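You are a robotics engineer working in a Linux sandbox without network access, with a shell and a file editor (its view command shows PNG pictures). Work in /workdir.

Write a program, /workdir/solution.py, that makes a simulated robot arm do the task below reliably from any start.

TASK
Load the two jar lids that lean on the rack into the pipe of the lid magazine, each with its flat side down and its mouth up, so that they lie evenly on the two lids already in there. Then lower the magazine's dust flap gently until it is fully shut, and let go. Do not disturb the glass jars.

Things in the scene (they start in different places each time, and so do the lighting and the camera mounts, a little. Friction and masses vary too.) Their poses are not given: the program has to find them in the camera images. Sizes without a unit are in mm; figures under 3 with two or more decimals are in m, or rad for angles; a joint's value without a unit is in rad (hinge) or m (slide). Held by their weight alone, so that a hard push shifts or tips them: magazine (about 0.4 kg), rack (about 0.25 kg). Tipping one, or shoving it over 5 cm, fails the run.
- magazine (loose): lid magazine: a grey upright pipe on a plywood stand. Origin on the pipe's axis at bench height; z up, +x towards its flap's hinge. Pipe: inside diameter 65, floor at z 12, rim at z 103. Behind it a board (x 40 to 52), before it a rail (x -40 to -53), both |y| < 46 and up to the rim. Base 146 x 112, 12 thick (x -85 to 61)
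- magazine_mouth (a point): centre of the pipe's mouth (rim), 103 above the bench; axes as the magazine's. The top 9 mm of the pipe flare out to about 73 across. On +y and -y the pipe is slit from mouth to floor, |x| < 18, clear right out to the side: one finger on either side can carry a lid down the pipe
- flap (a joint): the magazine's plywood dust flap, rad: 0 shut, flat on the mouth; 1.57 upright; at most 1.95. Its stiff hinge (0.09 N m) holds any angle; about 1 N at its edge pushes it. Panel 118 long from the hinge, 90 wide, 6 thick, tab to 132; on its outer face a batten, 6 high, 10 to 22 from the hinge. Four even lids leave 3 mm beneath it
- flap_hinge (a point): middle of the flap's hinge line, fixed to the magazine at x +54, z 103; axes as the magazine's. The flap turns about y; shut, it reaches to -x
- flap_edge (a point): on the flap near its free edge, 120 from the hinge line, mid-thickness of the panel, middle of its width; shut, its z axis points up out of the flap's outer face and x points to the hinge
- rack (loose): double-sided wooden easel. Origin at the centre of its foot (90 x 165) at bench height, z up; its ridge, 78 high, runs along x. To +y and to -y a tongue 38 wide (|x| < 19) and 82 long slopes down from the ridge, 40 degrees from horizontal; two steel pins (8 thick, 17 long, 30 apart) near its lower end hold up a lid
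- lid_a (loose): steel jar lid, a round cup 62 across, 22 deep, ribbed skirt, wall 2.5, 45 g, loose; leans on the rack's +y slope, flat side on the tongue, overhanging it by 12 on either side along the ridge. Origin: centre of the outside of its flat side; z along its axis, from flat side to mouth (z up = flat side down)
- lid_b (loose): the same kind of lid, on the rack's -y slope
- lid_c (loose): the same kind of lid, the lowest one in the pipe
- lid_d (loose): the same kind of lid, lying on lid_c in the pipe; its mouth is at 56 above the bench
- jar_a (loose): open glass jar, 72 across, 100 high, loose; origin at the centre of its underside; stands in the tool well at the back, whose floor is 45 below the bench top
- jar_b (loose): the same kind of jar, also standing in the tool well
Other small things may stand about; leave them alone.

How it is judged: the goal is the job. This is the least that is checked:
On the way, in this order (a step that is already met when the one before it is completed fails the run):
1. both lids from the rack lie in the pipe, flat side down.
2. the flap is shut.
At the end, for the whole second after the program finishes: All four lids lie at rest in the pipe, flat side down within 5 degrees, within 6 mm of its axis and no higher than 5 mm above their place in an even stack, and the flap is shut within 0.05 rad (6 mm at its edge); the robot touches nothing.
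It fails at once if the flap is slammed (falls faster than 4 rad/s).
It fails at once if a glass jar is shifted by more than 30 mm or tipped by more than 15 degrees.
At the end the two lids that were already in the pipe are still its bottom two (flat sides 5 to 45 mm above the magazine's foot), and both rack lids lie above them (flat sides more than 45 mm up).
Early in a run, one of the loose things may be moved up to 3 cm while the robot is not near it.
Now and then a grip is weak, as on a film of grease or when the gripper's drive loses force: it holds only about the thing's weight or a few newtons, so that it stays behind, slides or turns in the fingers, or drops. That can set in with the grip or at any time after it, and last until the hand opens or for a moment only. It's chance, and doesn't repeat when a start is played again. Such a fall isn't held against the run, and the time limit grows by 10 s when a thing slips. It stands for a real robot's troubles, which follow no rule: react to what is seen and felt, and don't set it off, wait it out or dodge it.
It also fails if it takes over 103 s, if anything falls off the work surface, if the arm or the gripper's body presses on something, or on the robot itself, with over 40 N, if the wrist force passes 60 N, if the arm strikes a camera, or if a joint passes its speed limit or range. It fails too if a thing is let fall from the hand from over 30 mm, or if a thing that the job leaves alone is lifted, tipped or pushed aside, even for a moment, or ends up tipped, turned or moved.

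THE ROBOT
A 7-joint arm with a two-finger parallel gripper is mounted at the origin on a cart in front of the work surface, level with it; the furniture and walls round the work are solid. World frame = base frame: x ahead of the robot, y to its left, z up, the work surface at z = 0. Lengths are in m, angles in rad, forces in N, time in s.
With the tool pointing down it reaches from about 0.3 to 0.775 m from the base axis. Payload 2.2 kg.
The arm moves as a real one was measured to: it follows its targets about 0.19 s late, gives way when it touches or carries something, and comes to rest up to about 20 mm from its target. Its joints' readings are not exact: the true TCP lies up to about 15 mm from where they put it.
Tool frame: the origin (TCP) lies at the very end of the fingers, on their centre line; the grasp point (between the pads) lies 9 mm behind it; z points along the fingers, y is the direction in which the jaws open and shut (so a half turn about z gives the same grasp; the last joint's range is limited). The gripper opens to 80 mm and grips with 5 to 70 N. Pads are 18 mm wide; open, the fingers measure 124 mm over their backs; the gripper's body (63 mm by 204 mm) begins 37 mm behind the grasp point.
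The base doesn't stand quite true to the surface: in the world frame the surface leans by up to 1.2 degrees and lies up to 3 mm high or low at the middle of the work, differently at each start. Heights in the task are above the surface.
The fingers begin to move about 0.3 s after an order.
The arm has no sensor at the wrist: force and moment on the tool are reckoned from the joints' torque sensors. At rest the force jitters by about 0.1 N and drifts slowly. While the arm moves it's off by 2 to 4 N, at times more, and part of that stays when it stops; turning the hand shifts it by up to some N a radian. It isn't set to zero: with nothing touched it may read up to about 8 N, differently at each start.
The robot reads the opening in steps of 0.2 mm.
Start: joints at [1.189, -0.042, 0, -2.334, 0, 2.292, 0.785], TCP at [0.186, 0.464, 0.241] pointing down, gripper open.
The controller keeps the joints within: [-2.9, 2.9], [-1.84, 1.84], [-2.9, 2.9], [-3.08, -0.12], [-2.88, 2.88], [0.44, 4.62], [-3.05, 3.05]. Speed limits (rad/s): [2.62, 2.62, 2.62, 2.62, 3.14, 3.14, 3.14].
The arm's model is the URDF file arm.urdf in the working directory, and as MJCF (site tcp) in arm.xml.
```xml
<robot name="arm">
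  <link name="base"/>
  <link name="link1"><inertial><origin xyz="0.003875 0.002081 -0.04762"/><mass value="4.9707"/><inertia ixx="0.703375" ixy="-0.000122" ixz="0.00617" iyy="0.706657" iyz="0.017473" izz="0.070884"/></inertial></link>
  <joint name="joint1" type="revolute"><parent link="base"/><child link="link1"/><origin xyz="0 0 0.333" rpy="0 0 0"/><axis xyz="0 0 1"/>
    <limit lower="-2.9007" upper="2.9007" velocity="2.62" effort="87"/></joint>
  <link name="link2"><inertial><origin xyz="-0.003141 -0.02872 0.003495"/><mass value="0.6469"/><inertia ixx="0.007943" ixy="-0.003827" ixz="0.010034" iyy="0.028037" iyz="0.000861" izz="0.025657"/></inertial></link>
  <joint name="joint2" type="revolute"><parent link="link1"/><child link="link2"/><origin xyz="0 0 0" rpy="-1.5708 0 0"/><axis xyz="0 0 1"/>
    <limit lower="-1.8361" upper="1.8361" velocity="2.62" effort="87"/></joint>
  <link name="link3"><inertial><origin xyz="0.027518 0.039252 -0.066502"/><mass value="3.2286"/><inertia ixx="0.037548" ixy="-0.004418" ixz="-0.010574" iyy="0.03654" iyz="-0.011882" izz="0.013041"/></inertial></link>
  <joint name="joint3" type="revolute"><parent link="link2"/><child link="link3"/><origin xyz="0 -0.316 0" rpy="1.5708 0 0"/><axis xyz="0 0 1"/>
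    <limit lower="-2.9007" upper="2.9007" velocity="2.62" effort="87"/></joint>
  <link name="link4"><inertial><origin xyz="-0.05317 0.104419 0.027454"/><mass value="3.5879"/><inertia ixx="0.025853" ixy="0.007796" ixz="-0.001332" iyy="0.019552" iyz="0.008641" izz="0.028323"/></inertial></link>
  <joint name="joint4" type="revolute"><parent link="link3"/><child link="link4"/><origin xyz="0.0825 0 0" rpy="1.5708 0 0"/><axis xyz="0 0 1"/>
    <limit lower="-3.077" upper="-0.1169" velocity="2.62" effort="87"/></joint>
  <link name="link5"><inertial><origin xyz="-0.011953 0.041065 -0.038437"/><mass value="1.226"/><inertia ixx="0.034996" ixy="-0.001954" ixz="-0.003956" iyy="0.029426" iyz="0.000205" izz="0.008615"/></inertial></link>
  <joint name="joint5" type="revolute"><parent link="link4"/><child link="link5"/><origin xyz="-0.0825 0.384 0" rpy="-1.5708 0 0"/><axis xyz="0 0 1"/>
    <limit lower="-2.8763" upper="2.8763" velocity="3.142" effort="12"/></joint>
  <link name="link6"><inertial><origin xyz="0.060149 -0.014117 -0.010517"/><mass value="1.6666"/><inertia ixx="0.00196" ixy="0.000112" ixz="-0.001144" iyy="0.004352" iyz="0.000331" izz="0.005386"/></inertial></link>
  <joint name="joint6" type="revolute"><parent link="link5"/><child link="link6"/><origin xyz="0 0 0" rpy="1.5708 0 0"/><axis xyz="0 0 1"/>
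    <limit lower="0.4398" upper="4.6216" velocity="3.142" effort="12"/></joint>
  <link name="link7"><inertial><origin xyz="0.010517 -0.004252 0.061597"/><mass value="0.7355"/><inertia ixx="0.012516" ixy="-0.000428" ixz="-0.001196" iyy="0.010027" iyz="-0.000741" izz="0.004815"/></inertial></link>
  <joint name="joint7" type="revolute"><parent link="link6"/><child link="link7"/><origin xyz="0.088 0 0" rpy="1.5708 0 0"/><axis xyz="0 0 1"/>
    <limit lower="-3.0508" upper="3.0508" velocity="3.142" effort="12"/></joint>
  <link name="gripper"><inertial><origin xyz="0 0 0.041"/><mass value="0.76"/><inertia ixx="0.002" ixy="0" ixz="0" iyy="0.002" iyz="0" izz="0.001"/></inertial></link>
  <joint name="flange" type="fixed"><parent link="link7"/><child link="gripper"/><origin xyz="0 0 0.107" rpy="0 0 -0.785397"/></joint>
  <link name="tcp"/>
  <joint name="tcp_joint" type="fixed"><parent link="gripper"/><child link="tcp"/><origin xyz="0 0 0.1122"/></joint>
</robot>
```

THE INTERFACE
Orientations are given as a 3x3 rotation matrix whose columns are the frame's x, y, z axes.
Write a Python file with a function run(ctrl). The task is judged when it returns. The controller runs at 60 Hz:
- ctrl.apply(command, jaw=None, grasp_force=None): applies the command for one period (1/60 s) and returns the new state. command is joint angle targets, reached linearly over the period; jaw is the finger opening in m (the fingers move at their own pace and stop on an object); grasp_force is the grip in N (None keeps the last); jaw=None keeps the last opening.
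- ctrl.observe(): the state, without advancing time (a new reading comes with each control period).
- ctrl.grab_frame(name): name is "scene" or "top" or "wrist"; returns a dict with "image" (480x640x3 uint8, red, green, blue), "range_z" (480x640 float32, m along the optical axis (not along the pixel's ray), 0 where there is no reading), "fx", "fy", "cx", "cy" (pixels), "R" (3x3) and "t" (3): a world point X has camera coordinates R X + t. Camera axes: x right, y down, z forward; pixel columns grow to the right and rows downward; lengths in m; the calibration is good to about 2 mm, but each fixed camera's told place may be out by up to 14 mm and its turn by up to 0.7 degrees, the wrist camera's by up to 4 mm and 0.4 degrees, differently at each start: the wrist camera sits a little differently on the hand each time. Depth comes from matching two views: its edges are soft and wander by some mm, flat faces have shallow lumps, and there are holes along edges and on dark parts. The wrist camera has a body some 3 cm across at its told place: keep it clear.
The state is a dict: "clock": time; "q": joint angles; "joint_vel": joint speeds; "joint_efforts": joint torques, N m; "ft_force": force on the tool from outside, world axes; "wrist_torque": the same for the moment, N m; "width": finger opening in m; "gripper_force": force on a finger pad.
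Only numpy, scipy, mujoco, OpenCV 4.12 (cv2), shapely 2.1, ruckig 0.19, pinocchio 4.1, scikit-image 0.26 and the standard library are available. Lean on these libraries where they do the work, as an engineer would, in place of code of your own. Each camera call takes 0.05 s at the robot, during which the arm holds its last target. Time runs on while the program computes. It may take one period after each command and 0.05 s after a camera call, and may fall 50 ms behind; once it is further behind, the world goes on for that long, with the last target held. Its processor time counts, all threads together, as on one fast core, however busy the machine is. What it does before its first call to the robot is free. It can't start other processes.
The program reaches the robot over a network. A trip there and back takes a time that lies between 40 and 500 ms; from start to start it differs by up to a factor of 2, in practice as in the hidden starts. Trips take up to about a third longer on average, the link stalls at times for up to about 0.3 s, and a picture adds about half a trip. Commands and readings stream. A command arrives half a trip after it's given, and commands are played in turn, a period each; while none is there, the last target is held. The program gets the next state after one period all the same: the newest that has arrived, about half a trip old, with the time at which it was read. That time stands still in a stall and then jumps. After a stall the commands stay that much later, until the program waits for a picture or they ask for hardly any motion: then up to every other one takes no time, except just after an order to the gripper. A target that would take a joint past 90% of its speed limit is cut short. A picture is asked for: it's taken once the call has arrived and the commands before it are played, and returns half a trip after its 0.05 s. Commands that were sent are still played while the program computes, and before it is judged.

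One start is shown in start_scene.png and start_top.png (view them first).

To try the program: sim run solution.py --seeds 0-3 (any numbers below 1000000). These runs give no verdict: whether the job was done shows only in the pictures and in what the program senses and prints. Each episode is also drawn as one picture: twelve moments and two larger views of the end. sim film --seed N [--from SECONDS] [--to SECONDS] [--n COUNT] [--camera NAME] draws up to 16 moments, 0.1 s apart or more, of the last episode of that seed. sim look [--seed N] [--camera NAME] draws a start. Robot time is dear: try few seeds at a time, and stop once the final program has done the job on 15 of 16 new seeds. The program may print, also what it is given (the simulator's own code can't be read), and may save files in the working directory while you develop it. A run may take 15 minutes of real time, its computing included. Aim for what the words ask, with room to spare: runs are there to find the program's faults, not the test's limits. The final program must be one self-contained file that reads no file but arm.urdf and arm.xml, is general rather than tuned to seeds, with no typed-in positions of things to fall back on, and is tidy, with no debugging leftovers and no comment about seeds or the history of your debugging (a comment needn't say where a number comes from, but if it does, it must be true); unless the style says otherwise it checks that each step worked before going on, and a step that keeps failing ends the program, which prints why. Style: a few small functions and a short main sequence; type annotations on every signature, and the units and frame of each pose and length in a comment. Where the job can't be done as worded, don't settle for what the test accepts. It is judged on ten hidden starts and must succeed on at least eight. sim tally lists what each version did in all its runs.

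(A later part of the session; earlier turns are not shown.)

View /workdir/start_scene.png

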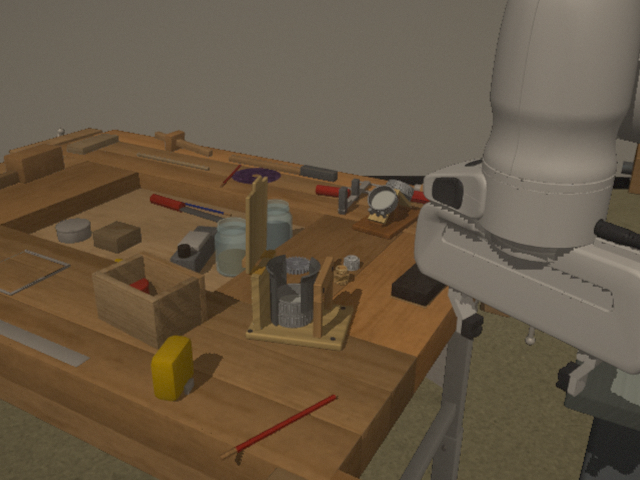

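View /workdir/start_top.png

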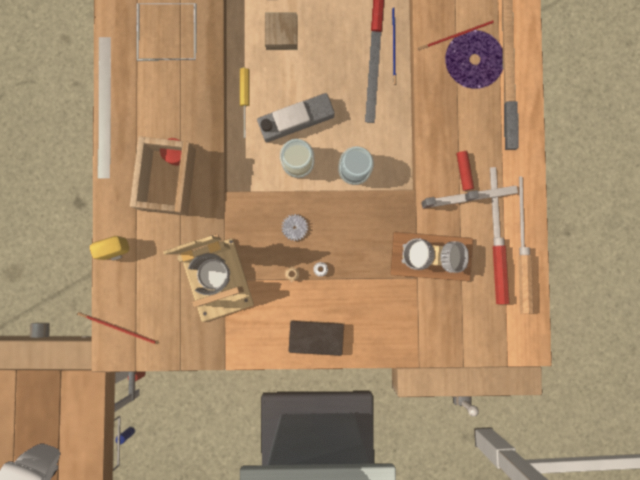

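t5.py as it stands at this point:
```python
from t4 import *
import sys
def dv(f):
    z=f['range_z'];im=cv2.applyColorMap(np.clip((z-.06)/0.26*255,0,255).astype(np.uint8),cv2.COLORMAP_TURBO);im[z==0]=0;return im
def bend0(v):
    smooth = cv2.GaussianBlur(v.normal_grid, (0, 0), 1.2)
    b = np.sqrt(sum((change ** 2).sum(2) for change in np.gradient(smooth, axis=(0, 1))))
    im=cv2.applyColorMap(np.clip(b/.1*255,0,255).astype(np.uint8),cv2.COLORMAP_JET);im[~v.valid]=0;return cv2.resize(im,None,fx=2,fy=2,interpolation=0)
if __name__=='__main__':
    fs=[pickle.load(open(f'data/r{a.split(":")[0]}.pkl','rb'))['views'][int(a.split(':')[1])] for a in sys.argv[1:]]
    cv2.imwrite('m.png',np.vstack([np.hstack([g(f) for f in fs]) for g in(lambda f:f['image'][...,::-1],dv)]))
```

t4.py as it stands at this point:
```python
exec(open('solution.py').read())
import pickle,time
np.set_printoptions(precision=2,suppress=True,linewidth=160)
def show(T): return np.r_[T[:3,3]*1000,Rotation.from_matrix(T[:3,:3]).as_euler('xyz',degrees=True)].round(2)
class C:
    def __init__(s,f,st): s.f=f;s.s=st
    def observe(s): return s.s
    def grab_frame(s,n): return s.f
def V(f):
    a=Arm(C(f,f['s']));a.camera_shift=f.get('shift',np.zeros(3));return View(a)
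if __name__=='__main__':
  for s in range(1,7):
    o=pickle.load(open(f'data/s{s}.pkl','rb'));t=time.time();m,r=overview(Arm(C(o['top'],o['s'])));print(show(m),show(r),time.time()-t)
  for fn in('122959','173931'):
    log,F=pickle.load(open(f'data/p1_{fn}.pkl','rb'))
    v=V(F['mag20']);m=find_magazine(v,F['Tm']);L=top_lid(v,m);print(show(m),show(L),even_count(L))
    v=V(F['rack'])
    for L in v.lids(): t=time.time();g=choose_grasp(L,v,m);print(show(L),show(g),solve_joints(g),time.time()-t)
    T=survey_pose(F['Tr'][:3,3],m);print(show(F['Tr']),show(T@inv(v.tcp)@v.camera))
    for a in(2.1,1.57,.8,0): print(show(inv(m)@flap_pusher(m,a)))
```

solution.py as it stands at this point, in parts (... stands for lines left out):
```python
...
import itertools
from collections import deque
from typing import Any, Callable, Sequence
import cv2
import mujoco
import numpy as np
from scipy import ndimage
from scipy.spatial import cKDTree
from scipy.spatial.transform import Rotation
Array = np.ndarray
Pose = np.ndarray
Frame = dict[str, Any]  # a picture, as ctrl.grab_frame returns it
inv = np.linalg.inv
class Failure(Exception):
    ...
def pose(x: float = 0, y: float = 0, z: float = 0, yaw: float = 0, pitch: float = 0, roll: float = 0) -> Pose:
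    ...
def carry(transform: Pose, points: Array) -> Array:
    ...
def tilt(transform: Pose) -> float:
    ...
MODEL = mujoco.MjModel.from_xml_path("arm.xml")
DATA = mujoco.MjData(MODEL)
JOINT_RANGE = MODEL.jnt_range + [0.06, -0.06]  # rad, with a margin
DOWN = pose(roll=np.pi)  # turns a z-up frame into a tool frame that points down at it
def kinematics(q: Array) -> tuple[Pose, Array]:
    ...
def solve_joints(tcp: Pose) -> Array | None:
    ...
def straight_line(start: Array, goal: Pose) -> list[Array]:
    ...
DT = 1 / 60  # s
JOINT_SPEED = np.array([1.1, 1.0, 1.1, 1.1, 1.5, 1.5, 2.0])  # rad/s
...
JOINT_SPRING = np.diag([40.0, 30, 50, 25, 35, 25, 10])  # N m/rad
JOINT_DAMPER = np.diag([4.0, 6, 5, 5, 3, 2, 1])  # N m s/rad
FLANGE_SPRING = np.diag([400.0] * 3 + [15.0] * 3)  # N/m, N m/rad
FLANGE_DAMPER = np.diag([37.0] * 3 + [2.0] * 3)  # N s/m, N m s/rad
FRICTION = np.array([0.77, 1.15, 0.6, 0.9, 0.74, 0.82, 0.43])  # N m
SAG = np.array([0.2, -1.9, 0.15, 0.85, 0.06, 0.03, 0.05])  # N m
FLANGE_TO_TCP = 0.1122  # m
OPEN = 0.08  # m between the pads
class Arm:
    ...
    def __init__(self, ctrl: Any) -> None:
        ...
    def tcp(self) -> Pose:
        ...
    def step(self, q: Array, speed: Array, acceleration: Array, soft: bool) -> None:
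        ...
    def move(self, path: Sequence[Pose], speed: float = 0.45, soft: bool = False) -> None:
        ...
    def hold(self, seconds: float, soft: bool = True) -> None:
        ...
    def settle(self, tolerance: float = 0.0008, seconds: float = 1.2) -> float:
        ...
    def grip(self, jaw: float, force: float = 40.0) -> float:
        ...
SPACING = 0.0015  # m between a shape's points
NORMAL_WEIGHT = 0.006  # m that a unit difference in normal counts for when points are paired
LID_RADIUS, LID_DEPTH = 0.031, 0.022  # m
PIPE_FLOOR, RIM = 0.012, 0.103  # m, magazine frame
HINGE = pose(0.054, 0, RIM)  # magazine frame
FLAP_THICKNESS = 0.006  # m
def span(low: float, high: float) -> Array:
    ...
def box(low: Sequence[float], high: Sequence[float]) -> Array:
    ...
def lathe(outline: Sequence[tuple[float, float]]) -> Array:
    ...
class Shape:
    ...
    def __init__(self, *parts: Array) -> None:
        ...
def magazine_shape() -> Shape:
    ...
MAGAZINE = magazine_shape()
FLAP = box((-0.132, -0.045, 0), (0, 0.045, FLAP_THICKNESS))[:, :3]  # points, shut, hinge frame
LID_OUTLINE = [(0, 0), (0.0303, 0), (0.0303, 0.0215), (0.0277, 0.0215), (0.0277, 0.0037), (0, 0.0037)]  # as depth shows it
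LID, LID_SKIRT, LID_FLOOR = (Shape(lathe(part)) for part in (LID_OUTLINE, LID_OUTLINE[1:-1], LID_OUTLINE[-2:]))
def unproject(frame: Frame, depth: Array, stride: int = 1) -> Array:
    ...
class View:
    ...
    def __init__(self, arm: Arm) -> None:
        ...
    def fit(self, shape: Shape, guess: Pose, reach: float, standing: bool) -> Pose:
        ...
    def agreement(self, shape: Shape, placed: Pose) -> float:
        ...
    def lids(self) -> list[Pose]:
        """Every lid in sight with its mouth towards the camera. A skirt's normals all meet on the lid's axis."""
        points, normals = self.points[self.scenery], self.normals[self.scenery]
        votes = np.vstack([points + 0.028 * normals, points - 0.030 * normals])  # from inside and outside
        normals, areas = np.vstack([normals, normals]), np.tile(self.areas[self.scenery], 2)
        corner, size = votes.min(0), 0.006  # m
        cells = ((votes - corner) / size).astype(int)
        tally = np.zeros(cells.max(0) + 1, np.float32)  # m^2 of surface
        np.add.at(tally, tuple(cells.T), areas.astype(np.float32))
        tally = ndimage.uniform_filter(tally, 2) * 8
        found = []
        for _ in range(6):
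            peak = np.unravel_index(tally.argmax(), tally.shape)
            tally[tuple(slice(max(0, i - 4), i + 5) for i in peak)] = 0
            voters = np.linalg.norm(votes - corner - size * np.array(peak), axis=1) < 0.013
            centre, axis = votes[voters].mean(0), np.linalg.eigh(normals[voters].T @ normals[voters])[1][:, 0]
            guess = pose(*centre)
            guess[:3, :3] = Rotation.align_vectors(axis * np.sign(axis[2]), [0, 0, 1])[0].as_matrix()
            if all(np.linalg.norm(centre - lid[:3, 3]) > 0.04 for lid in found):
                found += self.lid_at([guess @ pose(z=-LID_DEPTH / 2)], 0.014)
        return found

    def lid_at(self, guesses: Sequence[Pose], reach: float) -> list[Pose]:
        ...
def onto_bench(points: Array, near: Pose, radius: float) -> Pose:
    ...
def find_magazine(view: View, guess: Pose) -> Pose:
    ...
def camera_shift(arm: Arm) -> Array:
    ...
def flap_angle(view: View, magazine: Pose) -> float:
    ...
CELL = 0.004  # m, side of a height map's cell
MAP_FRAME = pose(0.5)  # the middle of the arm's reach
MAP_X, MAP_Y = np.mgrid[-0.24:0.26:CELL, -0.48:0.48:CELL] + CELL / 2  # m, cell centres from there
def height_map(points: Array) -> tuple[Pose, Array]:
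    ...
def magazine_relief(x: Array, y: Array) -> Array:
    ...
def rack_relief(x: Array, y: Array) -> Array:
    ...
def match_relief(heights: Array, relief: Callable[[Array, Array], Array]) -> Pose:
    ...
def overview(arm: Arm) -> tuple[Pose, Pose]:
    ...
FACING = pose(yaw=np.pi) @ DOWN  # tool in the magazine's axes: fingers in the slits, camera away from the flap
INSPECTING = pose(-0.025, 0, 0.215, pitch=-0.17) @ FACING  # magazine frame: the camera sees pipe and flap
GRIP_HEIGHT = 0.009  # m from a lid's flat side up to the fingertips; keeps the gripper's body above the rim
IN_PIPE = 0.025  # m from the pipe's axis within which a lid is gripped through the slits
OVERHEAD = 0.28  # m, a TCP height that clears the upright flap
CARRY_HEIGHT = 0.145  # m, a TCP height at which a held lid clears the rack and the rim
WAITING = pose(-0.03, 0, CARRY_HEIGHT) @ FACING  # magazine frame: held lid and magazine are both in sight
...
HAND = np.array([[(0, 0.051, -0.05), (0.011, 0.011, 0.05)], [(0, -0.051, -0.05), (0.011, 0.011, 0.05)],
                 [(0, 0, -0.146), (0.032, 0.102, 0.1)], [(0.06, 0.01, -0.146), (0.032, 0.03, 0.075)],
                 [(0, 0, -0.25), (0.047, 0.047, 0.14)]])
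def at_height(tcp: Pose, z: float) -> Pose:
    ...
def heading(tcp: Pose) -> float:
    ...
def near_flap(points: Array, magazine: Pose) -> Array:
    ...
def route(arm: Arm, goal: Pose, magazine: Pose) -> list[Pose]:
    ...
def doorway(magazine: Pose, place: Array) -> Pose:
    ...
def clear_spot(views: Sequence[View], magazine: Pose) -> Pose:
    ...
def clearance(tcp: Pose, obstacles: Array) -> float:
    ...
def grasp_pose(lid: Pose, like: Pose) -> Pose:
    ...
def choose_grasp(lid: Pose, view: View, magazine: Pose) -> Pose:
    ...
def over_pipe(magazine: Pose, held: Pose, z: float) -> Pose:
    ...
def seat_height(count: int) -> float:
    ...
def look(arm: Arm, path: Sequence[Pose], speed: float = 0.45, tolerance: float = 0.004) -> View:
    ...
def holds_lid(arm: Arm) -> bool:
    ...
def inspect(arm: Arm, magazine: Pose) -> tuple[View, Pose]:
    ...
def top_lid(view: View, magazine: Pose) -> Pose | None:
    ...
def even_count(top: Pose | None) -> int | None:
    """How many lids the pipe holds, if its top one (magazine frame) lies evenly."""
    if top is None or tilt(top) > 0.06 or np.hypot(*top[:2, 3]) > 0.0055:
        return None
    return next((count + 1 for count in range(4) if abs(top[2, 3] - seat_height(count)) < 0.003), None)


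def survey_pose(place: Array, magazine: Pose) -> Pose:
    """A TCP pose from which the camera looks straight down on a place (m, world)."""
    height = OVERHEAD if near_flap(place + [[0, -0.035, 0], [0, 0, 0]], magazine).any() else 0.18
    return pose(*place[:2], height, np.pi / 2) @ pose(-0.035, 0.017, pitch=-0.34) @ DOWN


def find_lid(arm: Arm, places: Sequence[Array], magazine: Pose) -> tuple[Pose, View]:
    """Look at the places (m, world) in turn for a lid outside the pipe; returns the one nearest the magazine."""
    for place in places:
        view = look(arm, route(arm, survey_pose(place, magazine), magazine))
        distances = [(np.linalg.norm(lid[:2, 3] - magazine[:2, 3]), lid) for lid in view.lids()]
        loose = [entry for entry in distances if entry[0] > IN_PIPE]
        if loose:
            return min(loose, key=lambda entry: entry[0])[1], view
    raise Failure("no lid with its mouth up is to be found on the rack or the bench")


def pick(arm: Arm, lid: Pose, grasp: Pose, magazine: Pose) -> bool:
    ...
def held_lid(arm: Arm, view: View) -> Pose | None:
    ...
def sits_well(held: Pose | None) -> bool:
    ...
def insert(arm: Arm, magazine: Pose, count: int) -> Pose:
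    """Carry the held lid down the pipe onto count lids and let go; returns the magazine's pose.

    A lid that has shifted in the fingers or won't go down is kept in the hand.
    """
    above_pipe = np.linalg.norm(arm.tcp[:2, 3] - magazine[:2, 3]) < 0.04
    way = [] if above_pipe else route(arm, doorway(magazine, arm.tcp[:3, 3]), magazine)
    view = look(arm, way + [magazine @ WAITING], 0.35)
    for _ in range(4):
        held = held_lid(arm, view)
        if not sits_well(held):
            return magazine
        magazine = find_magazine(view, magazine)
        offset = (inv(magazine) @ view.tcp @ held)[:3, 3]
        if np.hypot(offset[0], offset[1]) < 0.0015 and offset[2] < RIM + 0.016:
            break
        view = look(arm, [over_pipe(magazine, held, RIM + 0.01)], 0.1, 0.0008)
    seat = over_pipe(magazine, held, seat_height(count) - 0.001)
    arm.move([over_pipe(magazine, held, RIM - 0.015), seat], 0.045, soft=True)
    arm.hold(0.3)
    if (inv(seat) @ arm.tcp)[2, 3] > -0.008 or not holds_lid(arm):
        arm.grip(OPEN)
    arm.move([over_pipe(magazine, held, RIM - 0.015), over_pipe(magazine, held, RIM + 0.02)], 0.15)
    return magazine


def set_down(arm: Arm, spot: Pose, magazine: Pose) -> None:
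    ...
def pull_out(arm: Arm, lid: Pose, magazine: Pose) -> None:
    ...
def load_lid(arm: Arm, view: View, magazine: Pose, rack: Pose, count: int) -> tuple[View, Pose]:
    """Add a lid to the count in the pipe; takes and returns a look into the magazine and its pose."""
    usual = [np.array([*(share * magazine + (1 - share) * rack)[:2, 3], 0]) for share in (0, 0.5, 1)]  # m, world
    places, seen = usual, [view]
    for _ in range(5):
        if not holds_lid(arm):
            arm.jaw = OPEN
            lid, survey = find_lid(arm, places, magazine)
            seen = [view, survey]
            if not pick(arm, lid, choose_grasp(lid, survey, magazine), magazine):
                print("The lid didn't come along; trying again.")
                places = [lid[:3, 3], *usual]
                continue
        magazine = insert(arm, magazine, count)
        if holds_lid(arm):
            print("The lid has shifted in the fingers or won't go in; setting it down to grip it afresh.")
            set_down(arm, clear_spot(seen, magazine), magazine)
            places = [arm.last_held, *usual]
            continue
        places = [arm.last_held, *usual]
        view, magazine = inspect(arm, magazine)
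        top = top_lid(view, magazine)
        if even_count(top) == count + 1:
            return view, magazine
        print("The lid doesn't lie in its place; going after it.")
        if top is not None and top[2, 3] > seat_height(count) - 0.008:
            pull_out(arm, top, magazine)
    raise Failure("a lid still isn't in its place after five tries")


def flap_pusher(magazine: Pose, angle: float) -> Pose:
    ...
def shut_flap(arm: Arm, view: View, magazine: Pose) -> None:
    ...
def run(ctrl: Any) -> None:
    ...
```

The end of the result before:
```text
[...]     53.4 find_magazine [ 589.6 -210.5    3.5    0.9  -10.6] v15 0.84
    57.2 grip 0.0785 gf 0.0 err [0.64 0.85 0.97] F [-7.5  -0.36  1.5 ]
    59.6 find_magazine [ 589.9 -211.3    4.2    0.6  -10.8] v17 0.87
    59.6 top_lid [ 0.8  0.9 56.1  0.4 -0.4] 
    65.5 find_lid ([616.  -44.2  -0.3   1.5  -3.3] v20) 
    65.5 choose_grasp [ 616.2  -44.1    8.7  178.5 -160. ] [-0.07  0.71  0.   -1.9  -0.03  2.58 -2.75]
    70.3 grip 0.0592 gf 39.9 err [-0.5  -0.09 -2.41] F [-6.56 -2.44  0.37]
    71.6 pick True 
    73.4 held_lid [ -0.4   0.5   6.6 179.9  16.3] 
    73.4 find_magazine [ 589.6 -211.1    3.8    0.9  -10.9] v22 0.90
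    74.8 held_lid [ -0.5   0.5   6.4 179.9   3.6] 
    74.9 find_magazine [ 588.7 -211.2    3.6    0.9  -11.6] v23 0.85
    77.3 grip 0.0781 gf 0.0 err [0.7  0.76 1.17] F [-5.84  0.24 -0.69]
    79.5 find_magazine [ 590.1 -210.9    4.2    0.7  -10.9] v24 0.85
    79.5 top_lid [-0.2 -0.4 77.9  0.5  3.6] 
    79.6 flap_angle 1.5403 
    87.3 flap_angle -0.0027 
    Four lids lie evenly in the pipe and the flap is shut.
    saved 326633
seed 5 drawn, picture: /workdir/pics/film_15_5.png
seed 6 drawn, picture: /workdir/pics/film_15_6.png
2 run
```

```bash
cd /workdir; python3 t5.py 676874:6 326633:6 326633:19; cat > t8.py <<'E'
from t4 import *
import glob
ag=View.agreement;la=View.lid_at
def g(s,sh,p):
    r=ag(s,sh,p);print('     ag %.2f'%r,show(p));return r
def l(s,gs,r): print('  guess',show(gs[0]));return la(s,gs,r)
for fn in glob.glob('data/r*.pkl'):
    F=pickle.load(open(fn,'rb'))['views'];v=V(F[1]);m=find_magazine(v,v.tcp@inv(INSPECTING));print(fn,flap_angle(v,m))
View.agreement=g;View.lid_at=l
for k,i,p in((676874,6,pose(.496,.075)),(326633,6,pose(.616,-.044)),(326633,19,pose(.616,-.044))):
    v=V(pickle.load(open(f'data/r{k}.pkl','rb'))['views'][i]);print(k,i,show(v.tcp));v.lids();print('true');v.lid_at([p],.014)
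E
python3 t8.py
```

View /workdir/m.png

```text
data/r3650713.pkl 1.872390764661762
data/r1073921.pkl 1.8839314348473335
data/r90045.pkl 1.6995922413823605
data/r676874.pkl 1.603133303502152
data/r326633.pkl 1.5433421443604118
data/r365785.pkl 1.6031897321120345
data/r185091.pkl 1.7017001505138716
676874 6 [477.    42.07 277.86 179.98 -19.5   90.11]
  guess [767.92 -89.64   6.83  -3.83  26.41  -0.9 ]
     ag 0.96 [769.1  -90.47  13.8   -6.67  32.31  -3.08]
     ag 0.11 [769.1  -90.47  13.8   -6.67  32.31  -3.08]
  guess [790.13 -14.74   6.34  -1.03  15.8   -0.14]
     ag 0.96 [791.42 -14.39   8.75  -5.7   11.92  -9.53]
     ag 0.05 [791.42 -14.39   8.75  -5.7   11.92  -9.53]
  guess [496.71  64.    23.33 -83.32  -3.48   3.1 ]
     ag 0.26 [495.45  62.44   3.38 -36.47  -3.79  -3.19]
  guess [583.27 234.61  65.32  88.91 -10.93 -10.72]
     ag 0.31 [590.66 247.34  68.09  89.77 -18.52 -17.75]
  guess [794.3  -13.34 -35.41   1.33  -1.04  -0.01]
     ag 0.94 [794.01 -12.46 -40.7    0.24  -2.2    1.59]
     ag 0.02 [794.01 -12.46 -40.7    0.24  -2.2    1.59]
  guess [498.71  74.31 -15.86  -3.91 -10.56   0.36]
     ag 0.01 [495.62  75.57   1.55   0.84   0.02  -4.67]
true
  guess [496.  75.   0.   0.   0.   0.]
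     ag 0.01 [495.16  75.53   1.55   0.83  -0.08   3.82]
326633 6 [602.09 -73.55 278.16 179.95 -19.58  90.21]
  guess [771.13  12.34  17.72  89.74  13.04  12.98]
     ag 0.67 [770.04  12.05  14.9   90.39  41.07   9.26]
     ag 0.00 [770.04  12.05  14.9   90.39  41.07   9.26]
  guess [ 764.18 -102.87   17.95  -87.67   22.27  -21.4 ]
     ag 0.72 [ 763.57 -102.11   16.03  -90.96   58.54  -22.99]
     ag 0.00 [ 763.57 -102.11   16.03  -90.96   58.54  -22.99]
  guess [619.54 -31.34  25.92  89.05 -11.21 -11.03]
     ag 0.20 [620.62 -21.88  29.    77.87  -6.67  -7.77]
  guess [ 594.27 -223.19   66.36  -89.91  -35.63   35.58]
     ag 0.33 [ 591.09 -226.44   70.5   -91.82  -38.93   31.37]
  guess [651.3   16.62 -15.28 -85.13 -22.    20.24]
     ag 0.57 [643.86  13.35 -18.41 -88.84 -16.05  21.5 ]
  guess [772.46   0.58 -29.34   0.96   0.7    0.01]
     ag 0.26 [771.61   2.17 -40.07   3.6    1.38   6.65]
true
  guess [616. -44.   0.   0.   0.   0.]
     ag 0.01 [617.04 -42.81   2.97  -0.46   1.08   4.1 ]
326633 19 [549.55 -45.69 179.82 179.99 -19.45  90.09]
  guess [617.88 -41.25   7.04  -0.36   1.42  -0.  ]
     ag 0.52 [617.43 -41.04   3.05  -0.33   1.03   2.37]
  guess [769.61   3.14   7.28  -2.67  18.27  -0.43]
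     ag 0.98 [769.83   2.84  11.75  -5.15  23.67  -2.85]
     ag 0.04 [769.83   2.84  11.75  -5.15  23.67  -2.85]
  guess [765.26 -88.66   8.03   2.39  19.38   0.41]
     ag 0.99 [765.9  -88.03  13.48   6.52  23.87  -0.36]
     ag 0.05 [765.9  -88.03  13.48   6.52  23.87  -0.36]
  guess [768.09 -89.95 -27.93  -1.29   1.4   -0.02]
     ag 0.78 [767.76 -90.29 -18.93   1.16   0.76 -11.09]
     ag 0.01 [767.76 -90.29 -18.93   1.16   0.76 -11.09]
  guess [772.74   3.02 -22.2   -1.96   1.94  -0.03]
     ag 0.71 [772.04   2.74 -22.05  -1.49   3.12  -3.49]
     ag 0.01 [772.04   2.74 -22.05  -1.49   3.12  -3.49]
  guess [774.29 -91.71  34.33  -4.68   5.04  -0.21]
     ag 0.93 [770.38 -89.89  23.33   0.52  17.22  -9.65]
     ag 0.13 [770.38 -89.89  23.33   0.52  17.22  -9.65]
true
  guess [616. -44.   0.   0.   0.   0.]
     ag 0.52 [617.43 -41.     3.05  -0.37   1.01  -0.09]
```

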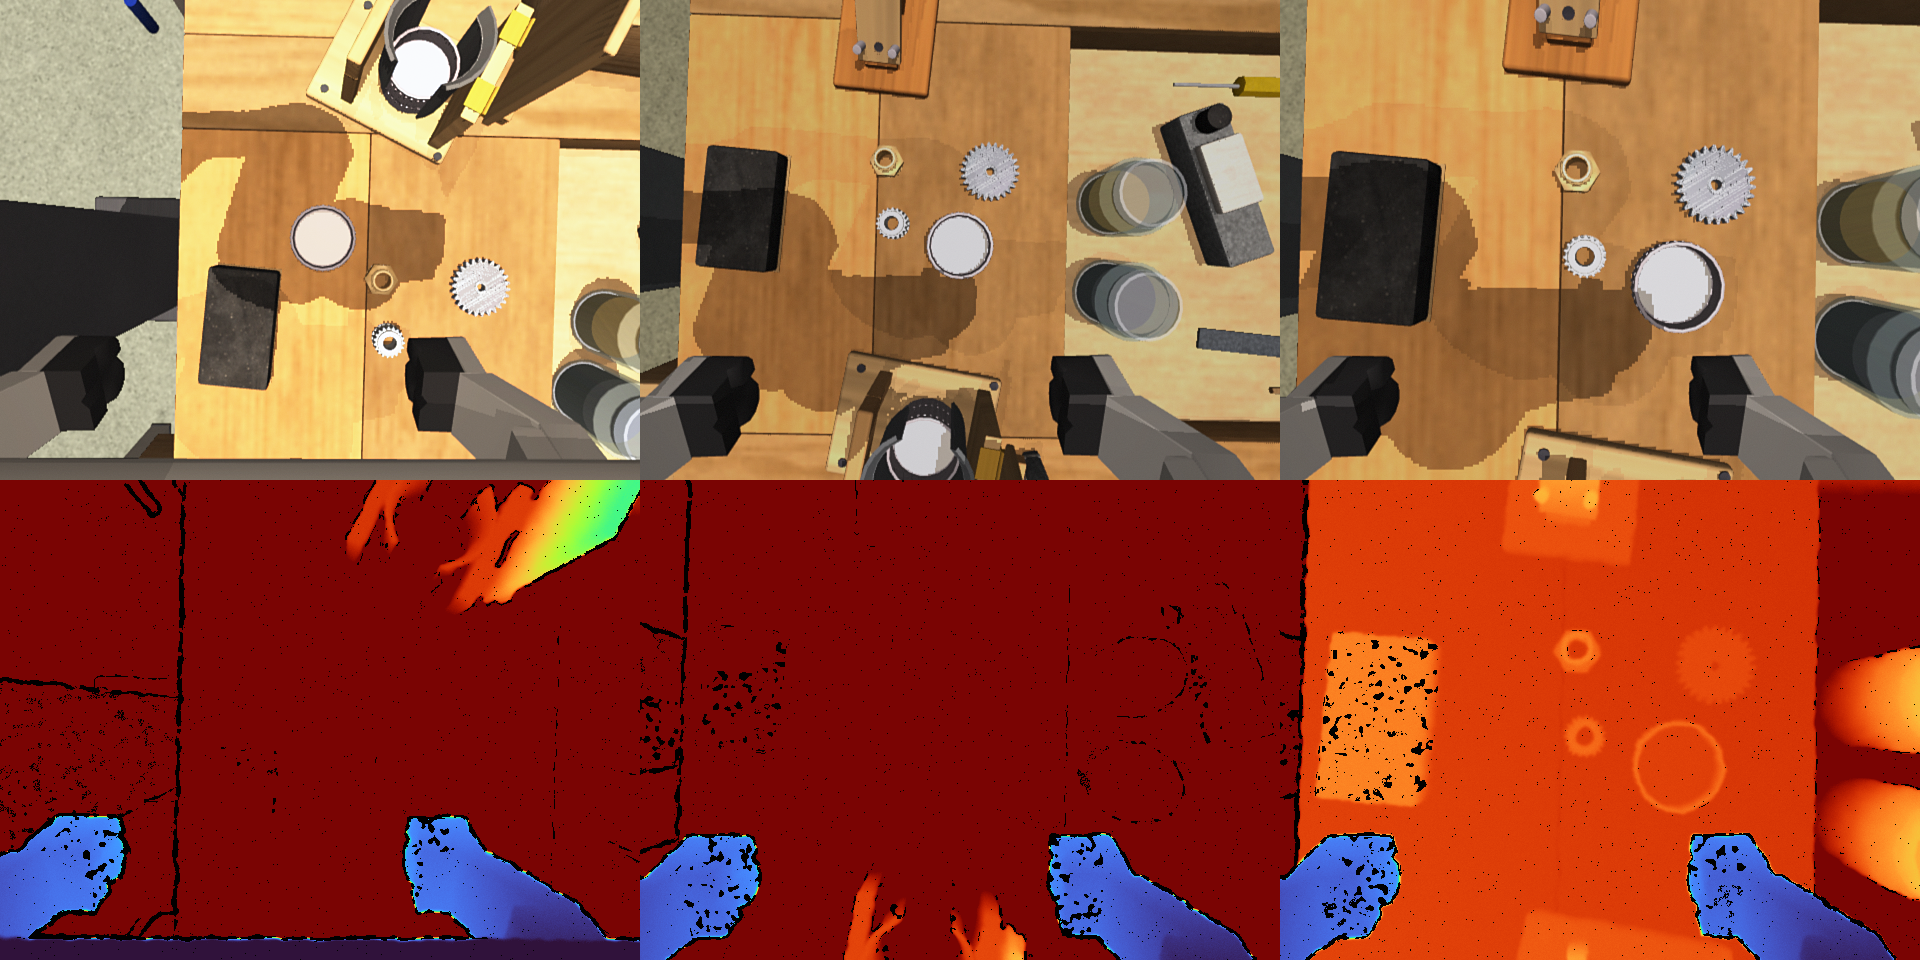

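```bash
cd /workdir; python3 - <<'E'
s=open('solution.py').read()
a=s.index("def survey_pose");b=s.index("        distances = [")
s=s[:a]+'''def rack_viewpoint(rack: Pose) -> Pose:
    """The TCP pose from which the camera looks straight down on the rack and into both its lids."""
    return pose(*rack[:2, 3], 0.18, np.pi / 2) @ pose(-0.035, 0.017, pitch=-0.34) @ DOWN


def bench_viewpoint(place: Array, magazine: Pose) -> Pose:
    """A TCP pose for a slanting look at a place (m, world); from straight above, a skirt is too thin to see."""
    x, y, _ = carry(inv(magazine), place)
    return magazine @ pose(min(x - 0.03, 0 if abs(y) < 0.17 else np.inf), y, -0.02) @ INSPECTING


def find_lid(arm: Arm, viewpoints: Sequence[Pose], magazine: Pose) -> tuple[Pose, View]:
    """Look from the TCP poses in turn for a lid outside the pipe; returns the one nearest the magazine."""
    for viewpoint in viewpoints:
        view = look(arm, route(arm, viewpoint, magazine))
'''+s[b:]
s=s.replace('''    usual = [np.array([*(share * magazine + (1 - share) * rack)[:2, 3], 0]) for share in (0, 0.5, 1)]  # m, world
    places, seen = usual, [view]
''','''    between = np.linspace(rack[:3, 3], magazine[:3, 3], 4)  # m, world
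    usual = [rack_viewpoint(rack)] + [bench_viewpoint(place, magazine) for place in between]
    viewpoints, seen = usual, [view]
''')
s=s.replace("find_lid(arm, places, magazine)","find_lid(arm, viewpoints, magazine)").replace("places = [lid[:3, 3], *usual]","viewpoints = [bench_viewpoint(arm.last_held, magazine), *usual]").replace("places = [arm.last_held, *usual]","viewpoints = [bench_viewpoint(arm.last_held, magazine), *usual]")
s=s.replace('''        for _ in range(6):
            peak''','''        for _ in range(9):
            peak''').replace("[guess @ pose(z=-LID_DEPTH / 2)], 0.014)","[start @ pose(z=-LID_DEPTH / 2) for start in (guess, pose(*centre))], 0.014)")
s=s.replace('''    for _ in range(4):
        held = held_lid(arm, view)
        if not sits_well(held):
            return magazine
        magazine = find_magazine(view, magazine)
''','''    magazine = find_magazine(view, magazine)
    for _ in range(4):
        held = held_lid(arm, view)
        if not sits_well(held):
            return magazine
''').replace('''        view = look(arm, [over_pipe(magazine, held, RIM + 0.01)], 0.1, 0.0008)
    seat''','''        view = look(arm, [over_pipe(magazine, held, RIM + 0.01)], 0.1, 0.0008)
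        again = find_magazine(view, magazine)  # the lid now hides much of it, so only a clear change counts
        magazine = again if np.linalg.norm((again - magazine)[:3, 3]) > 0.003 else magazine
    else:
        return magazine
    seat''')
open('solution.py','w').write(s)
E
cat solution.py devtail.py > dev.py; sim run dev.py --seeds 7-14 > out.txt; grep -vE "find_magazine|camera_shift|overview|drawn|printed" out.txt
```

```text
seed 7: ran (48.11 s, 1.9 s of it while the program computed)
  peaks (forces smoothed over 0.04 s; joint_speed as a share of its limit): {'wrist_N': 3.43, 'joint_speed': 0.65}
    3.5 top_lid [-0.3  1.2 34.2  0.7  2. ] 
    6.3 find_lid ([ 524.7 -164.7   51.8   40.6   -2.4] v2) 
    6.4 choose_grasp [ 526.  -159.    58.6  139.4   81.9] [-0.12  0.54 -0.   -2.08 -0.98  2.25  0.04]
    10.4 grip 0.0596 gf 40.0 err [ 0.36 -0.18 -0.01] F [-1.48 -0.21 -0.78]
    11.9 pick True 
    14.6 held_lid [  0.5   0.3   9.2 179.8  -1.5] 
    17.3 held_lid [  0.4   0.4   9.2 179.9   2.9] 
    20.2 grip 0.0788 gf 0.0 err [-0.24 -0.07  0.51] F [-2.74 -2.89 -1.36]
    22.7 top_lid [ 0.5 -0.8 56.1  0.4  1.3] 
    25.4 find_lid ([ 512.7 -220.9   51.5   39.3   -4.3] v7) 
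    25.5 choose_grasp [ 511.5 -226.5   58.4  140.7   81.6] [-0.59  0.61  0.   -1.94  0.76  2.11 -1.76]
    29.1 grip 0.0594 gf 39.8 err [ 0.2  -0.38 -0.02] F [ 0.09 -3.9   2.1 ]
    30.5 pick True 
    32.8 held_lid [  1.4   0.4   9.4 179.8   0.7] 
    34.2 held_lid [  1.3   0.5   9.4 179.8   2.5] 
    36.6 grip 0.0781 gf 0.0 err [ 0.02 -0.16  0.5 ] F [-3.76 -3.65  0.72]
    38.8 top_lid [ 0.4 -1.  78.   0.5 -0.8] 
    38.8 flap_angle 1.5559 
    46.7 flap_angle -0.0015 
    Four lids lie evenly in the pipe and the flap is shut.
    saved 486485
seed 8: ran (50.3 s, 1.8 s of it while the program computed)
  peaks (forces smoothed over 0.04 s; joint_speed as a share of its limit): {'wrist_N': 4.03, 'joint_speed': 0.65}
    3.9 top_lid [-0.9 -0.2 34.1  0.8  1.7] 
    6.7 find_lid ([535.8 212.1  55.2  39.1  -0.5] v2) 
    6.8 choose_grasp [536.8 206.5  62.1 140.9 100.2] [ 0.22  0.55  0.   -2.05  1.04  2.32 -1.59]
    10.4 grip 0.0590 gf 40.0 err [ 0.12  0.29 -0.45] F [ 0.78  0.2  -1.6 ]
    12.0 pick True 
    14.6 held_lid [  1.2   0.5   8.7 179.8  11.8] 
    17.0 held_lid [  1.1   0.4   8.7 179.9   5.3] 
    19.9 grip 0.0785 gf 0.0 err [0.17 0.65 0.34] F [6.47 2.77 1.37]
    22.3 top_lid [ 0.4 -0.3 55.9  0.1  4.1] 
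    25.0 find_lid ([525.3 268.6  54.8  40.6  -0.9] v7) 
    25.0 choose_grasp [524.4 274.4  61.6 139.4 -96.5] [ 0.66  0.72  0.   -1.73 -0.67  1.97 -2.8 ]
    30.4 grip 0.0607 gf 40.0 err [0.22 0.36 0.6 ] F [ 2.86  8.13 -0.94]
    32.3 pick True 
    35.0 held_lid [  0.    0.4   9.8 179.8   1.2] 
    36.4 held_lid [ -0.1   0.3   9.8 179.9   2.9] 
    38.7 grip 0.0785 gf 0.0 err [0.51 0.71 0.46] F [5.9  1.84 0.89]
    41.1 top_lid [ 0.8 -0.6 77.8  0.3  1.1] 
    41.1 flap_angle 1.5497 
    48.8 flap_angle -0.0056 
    Four lids lie evenly in the pipe and the flap is shut.
    saved 510348
seed 9: ran (50.05 s, 1.82 s of it while the program computed)
  peaks (forces smoothed over 0.04 s; joint_speed as a share of its limit): {'wrist_N': 3.43, 'joint_speed': 0.65}
    3.7 top_lid [-1.   0.3 34.1  0.6 -3.8] 
    6.4 find_lid ([ 556.9 -159.3   54.7   40.1   -0.3] v2) 
    6.5 choose_grasp [ 556.1 -153.6   61.6  139.9  100.9] [-0.15  0.52 -0.   -2.12 -1.25  2.44 -0.03]
    10.8 grip 0.0590 gf 39.9 err [ 0.22 -0.14 -0.16] F [-2.06  0.04 -0.03]
    12.4 pick True 
    14.7 held_lid [ -0.4   0.6   9.  179.9   2.7] 
    17.1 held_lid [ -0.2   0.7   9.  179.9  -7.4] 
    20.0 grip 0.0785 gf 0.0 err [0.24 0.66 0.86] F [-4.78  2.65 -0.61]
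    22.6 top_lid [ 0.9 -0.5 56.1  0.1  1. ] 
    25.1 find_lid ([ 567.  -216.    55.4   38.5    2.6] v7) 
    25.2 choose_grasp [ 568.1 -221.5   62.4  141.5   99.4] [-0.52  0.81  0.   -1.54  0.51  1.83 -1.74]
    29.8 grip 0.0589 gf 40.0 err [ 0.06 -0.79  0.46] F [-1.95 -0.16 -1.57]
    31.2 pick True 
    33.6 held_lid [  1.    0.4   9.8 179.9   0.8] 
    35.7 held_lid [  1.    0.7   9.7 179.9   4.5] 
    38.1 grip 0.0781 gf 0.0 err [0.06 1.2  1.12] F [-4.87  3.4   0.02]
    40.4 top_lid [ 0.8 -0.6 78.1  0.3 -0.5] 
    40.4 flap_angle 1.8068 
    48.6 flap_angle -0.0001 
    Four lids lie evenly in the pipe and the flap is shut.
    saved 613977
seed 10: ran (55.68 s, 1.96 s of it while the program computed)
  peaks (forces smoothed over 0.04 s; joint_speed as a share of its limit): {'wrist_N': 4.47, 'joint_speed': 0.65}
    5.4 top_lid [-1.4  0.9 34.   0.7 -2.4] 
    9.7 find_lid ([584.1 148.2  58.   38.3   3.7] v2) 
    9.8 choose_grasp [582.8 142.8  65.1 141.7  82.3] [ 0.14  0.54  0.   -2.07  1.24  2.49 -1.56]
    13.7 grip 0.0598 gf 40.0 err [ 0.34 -0.18  0.16] F [0.57 3.19 3.12]
    15.3 pick True 
    19.1 held_lid [  1.3   0.3   9.3 179.7  -5.2] 
    20.6 held_lid [  0.9   0.3   9.5 179.8  -9.6] 
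    23.5 grip 0.0781 gf 0.0 err [0.21 0.23 0.52] F [3.67 0.38 2.53]
    26.3 top_lid [ 0.1 -1.5 55.9  0.7  1. ] 
    30.5 find_lid ([599.4 204.   58.2  40.4  -1.7] v7) 
    30.5 choose_grasp [ 601.   209.6   65.   139.6 -129.3] [ 0.49  0.93  0.   -1.32 -0.49  1.7  -2.64]
    34.9 grip 0.0608 gf 40.0 err [ 0.14  0.16 -1.06] F [ 5.22 -0.81  3.23]
    36.5 pick True 
    39.3 held_lid [  1.2   0.3   8.2 179.7  -8.4] 
    40.8 held_lid [  0.9   0.3   8.7 179.7   2.6] 
    43.1 grip 0.0783 gf 0.0 err [0.38 0.25 0.53] F [ 3.69 -0.83  0.73]
    45.7 top_lid [ 0.4 -0.5 77.9  0.4  3.1] 
    45.7 flap_angle 1.8317 
    54.2 flap_angle -0.0061 
    Four lids lie evenly in the pipe and the flap is shut.
    saved 1441039
seed 11: ran (50.17 s, 1.84 s of it while the program computed)
  peaks (forces smoothed over 0.04 s; joint_speed as a share of its limit): {'wrist_N': 6.36, 'joint_speed': 0.65}
    3.7 top_lid [ 0.  -0.1 34.7  1.4  4.6] 
    6.6 find_lid ([500.3 174.9  49.8  40.3  -8.1] v2) 
    6.7 choose_grasp [498.2 169.4  56.6 139.7  70.6] [ 0.25  0.41 -0.   -2.32  1.65  2.58 -1.72]
    10.7 grip 0.0590 gf 40.0 err [ 0.42 -0.1  -0.09] F [-3.52  0.37 -0.77]
    12.6 pick True 
    15.2 held_lid [  0.6   0.9   9.  179.9   1.7] 
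    17.7 held_lid [  0.9   0.8   8.7 179.9  -2.2] 
    20.6 grip 0.0781 gf 0.0 err [0.76 0.35 1.29] F [ 1.44  2.12 -0.45]
    23.2 top_lid [ 1.5 -0.  56.2  0.3  0.5] 
    25.8 find_lid ([520.4 229.2  49.4  40.7  -4.2] v7) 
    25.8 choose_grasp [ 522.4  234.8   56.2  139.3 -110.6] [ 0.57  0.8  -0.   -1.58 -0.43  1.77 -2.79]
    30.2 grip 0.0590 gf 40.0 err [ 0.77  0.41 -0.62] F [-1.8   5.27 -1.88]
    31.9 pick True 
    34.5 held_lid [  0.7   1.    9.  179.8   1.8] 
    36.0 held_lid [  0.9   0.9   8.8 179.9  13.8] 
    38.4 grip 0.0785 gf 0.0 err [0.95 0.37 1.39] F [ 0.78  3.3  -1.35]
    40.8 top_lid [ 1.1 -0.1 78.3  0.1 -3.8] 
    40.8 flap_angle 1.5810 
    48.7 flap_angle 0.0052 
    Four lids lie evenly in the pipe and the flap is shut.
    saved 1441010
seed 12: ran (51.24 s, 2.12 s of it while the program computed)
  peaks (forces smoothed over 0.04 s; joint_speed as a share of its limit): {'wrist_N': 3.61, 'joint_speed': 0.65}
    3.2 top_lid [-1.7 -0.9 34.5  2.2  1.4] 
    6.3 find_lid ([ 528.4 -214.7   55.8   41.5   -6.4] v2) 
    6.4 choose_grasp [ 529.8 -208.9   62.6  138.5   82.8] [-0.2   0.56 -0.   -2.04 -1.02  2.25 -0.02]
    10.5 grip 0.0598 gf 40.0 err [ 0.29 -0.11 -0.11] F [-0.43  0.25  3.03]
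    12.1 pick True 
    14.7 held_lid [  0.5  -0.1   9.1 179.8  -2.1] 
    17.4 held_lid [  0.4   0.    9.2 179.9  -0.5] 
    20.3 grip 0.0781 gf 0.0 err [0.1  1.25 0.16] F [3.43 3.33 1.27]
    22.7 top_lid [ 0.7  0.8 56.1  0.4 -1. ] 
    25.7 find_lid ([ 514.5 -270.5   57.1   38.4   -2.2] v7) 
    25.8 choose_grasp [ 513.2 -275.9   64.1  141.6   82.4] [-0.66  0.66  0.   -1.83  0.7   2.06 -1.76]
    29.5 grip 0.0596 gf 40.0 err [ 0.02 -0.14  0.17] F [1.87 2.45 1.17]
    30.8 pick True 
    33.7 held_lid [  0.6  -0.2   9.1 179.8  -9.3] 
    36.5 held_lid [  0.9   0.1   9.4 179.8  -4.5] 
    38.9 grip 0.0787 gf 0.0 err [0.22 1.12 0.27] F [ 2.48  0.12 -0.29]
    41.2 top_lid [ 0.5  0.7 77.9  0.5  4.5] 
    41.2 flap_angle 1.8684 
    49.8 flap_angle -0.0046 
    Four lids lie evenly in the pipe and the flap is shut.
    saved 2605651
seed 13: ran (50.13 s, 2.12 s of it while the program computed)
  peaks (forces smoothed over 0.04 s; joint_speed as a share of its limit): {'wrist_N': 5.07, 'joint_speed': 0.65}
    3.0 top_lid [-0.   0.1 34.3  1.2 -0.8] 
    6.0 find_lid ([ 503.6 -156.4   54.8   40.8   -1.3] v2) 
    6.1 choose_grasp [ 504.8 -150.7   61.6  139.2   81.3] [-0.11  0.49 -0.   -2.17 -1.01  2.26  0.09]
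    11.3 grip 0.0590 gf 39.7 err [0.1  0.2  0.67] F [-0.65  5.86  1.56]
    12.8 pick True 
    15.1 held_lid [  0.    0.4  10.  179.9   4.5] 
    16.6 held_lid [ -0.1   0.5   9.9 179.9  -1.2] 
    19.5 grip 0.0785 gf 0.0 err [ 0.29 -0.23  0.81] F [0.93 0.79 1.03]
    22.3 top_lid [ 1.1  0.  56.1  0.3  0.6] 
    25.4 find_lid ([ 492.7 -213.1   54.4   38.7   -2.7] v7) 
    25.4 choose_grasp [ 491.8 -218.6   61.4  141.3   79.8] [-0.59  0.57  0.   -2.    0.73  2.11 -1.73]
    30.1 grip 0.0590 gf 40.0 err [ 0.32 -0.   -0.26] F [-0.85  0.22 -0.39]
    31.5 pick True 
    34.0 held_lid [  0.9   0.4   8.8 179.9   0.7] 
    35.5 held_lid [  0.8   0.6   8.9 179.9   7. ] 
    37.9 grip 0.0785 gf 0.0 err [ 0.   -0.29  0.93] F [ 0.72  1.26 -0.28]
    40.4 top_lid [ 0.8 -0.7 78.1  0.2  0.2] 
    40.4 flap_angle 1.8086 
    48.6 flap_angle 0.0010 
    Four lids lie evenly in the pipe and the flap is shut.
    saved 1972917
seed 14: ran (56.43 s, 2.24 s of it while the program computed)
  peaks (forces smoothed over 0.04 s; joint_speed as a share of its limit): {'wrist_N': 3.43, 'joint_speed': 0.65}
    3.3 top_lid [ 0.1 -0.3 34.   0.8 -7.3] 
    6.0 find_lid ([ 545.1 -189.3   54.8   40.8    4.2] v2) 
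    6.0 choose_grasp [ 543.8 -183.6   61.6  139.2   97.5] [-0.22  0.5  -0.   -2.16 -1.41  2.51  0.09]
    10.3 grip 0.0594 gf 40.0 err [ 0.22 -0.12 -0.23] F [ 0.67 -0.15  1.41]
    12.1 pick True 
    14.1 held_lid [  0.1   0.1   9.2 179.8   5.9] 
    15.6 held_lid [ -0.1   0.1   9.1 179.8  -6.9] 
    18.4 grip 0.0783 gf 0.0 err [-0.3   1.54  0.23] F [1.74 1.66 1.01]
    20.8 top_lid [ 0.5  0.7 55.8  0.2  0.5] 
    23.3 find_lid ([ 558.  -245.4   56.4   39.8    3.1] v7) 
    23.4 choose_grasp [ 559.3 -251.    63.3  140.2   97.6] [-0.57  0.86 -0.   -1.44  0.47  1.74 -1.73]
    27.3 grip 0.0596 gf 40.1 err [ 0.74 -0.46 -0.69] F [1.57 0.51 1.27]
    28.8 pick False 
    The lid didn't come along; trying again.
    31.8 find_lid ([ 559.9 -244.5   55.4   39.2   -0.2] v9) 
    31.9 choose_grasp [ 561.1 -250.    62.4  140.8   98.3] [-0.57  0.86 -0.   -1.46  0.47  1.77 -1.74]
    36.9 grip 0.0590 gf 40.0 err [ 0.56 -0.22 -0.37] F [ 0.33  1.11 -0.31]
    38.4 pick True 
    40.6 held_lid [  1.3   0.2   8.9 179.9   0.1] 
    42.0 held_lid [  1.1   0.2   8.8 179.9   8.5] 
    44.4 grip 0.0781 gf 0.0 err [-0.51  1.2   0.23] F [2.5  0.51 0.31]
    46.7 top_lid [ 0.3  0.9 77.7  0.4 -6.4] 
    46.7 flap_angle 1.8440 
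    55.0 flap_angle -0.0066 
    Four lids lie evenly in the pipe and the flap is shut.
    saved 1541582
8 run
```

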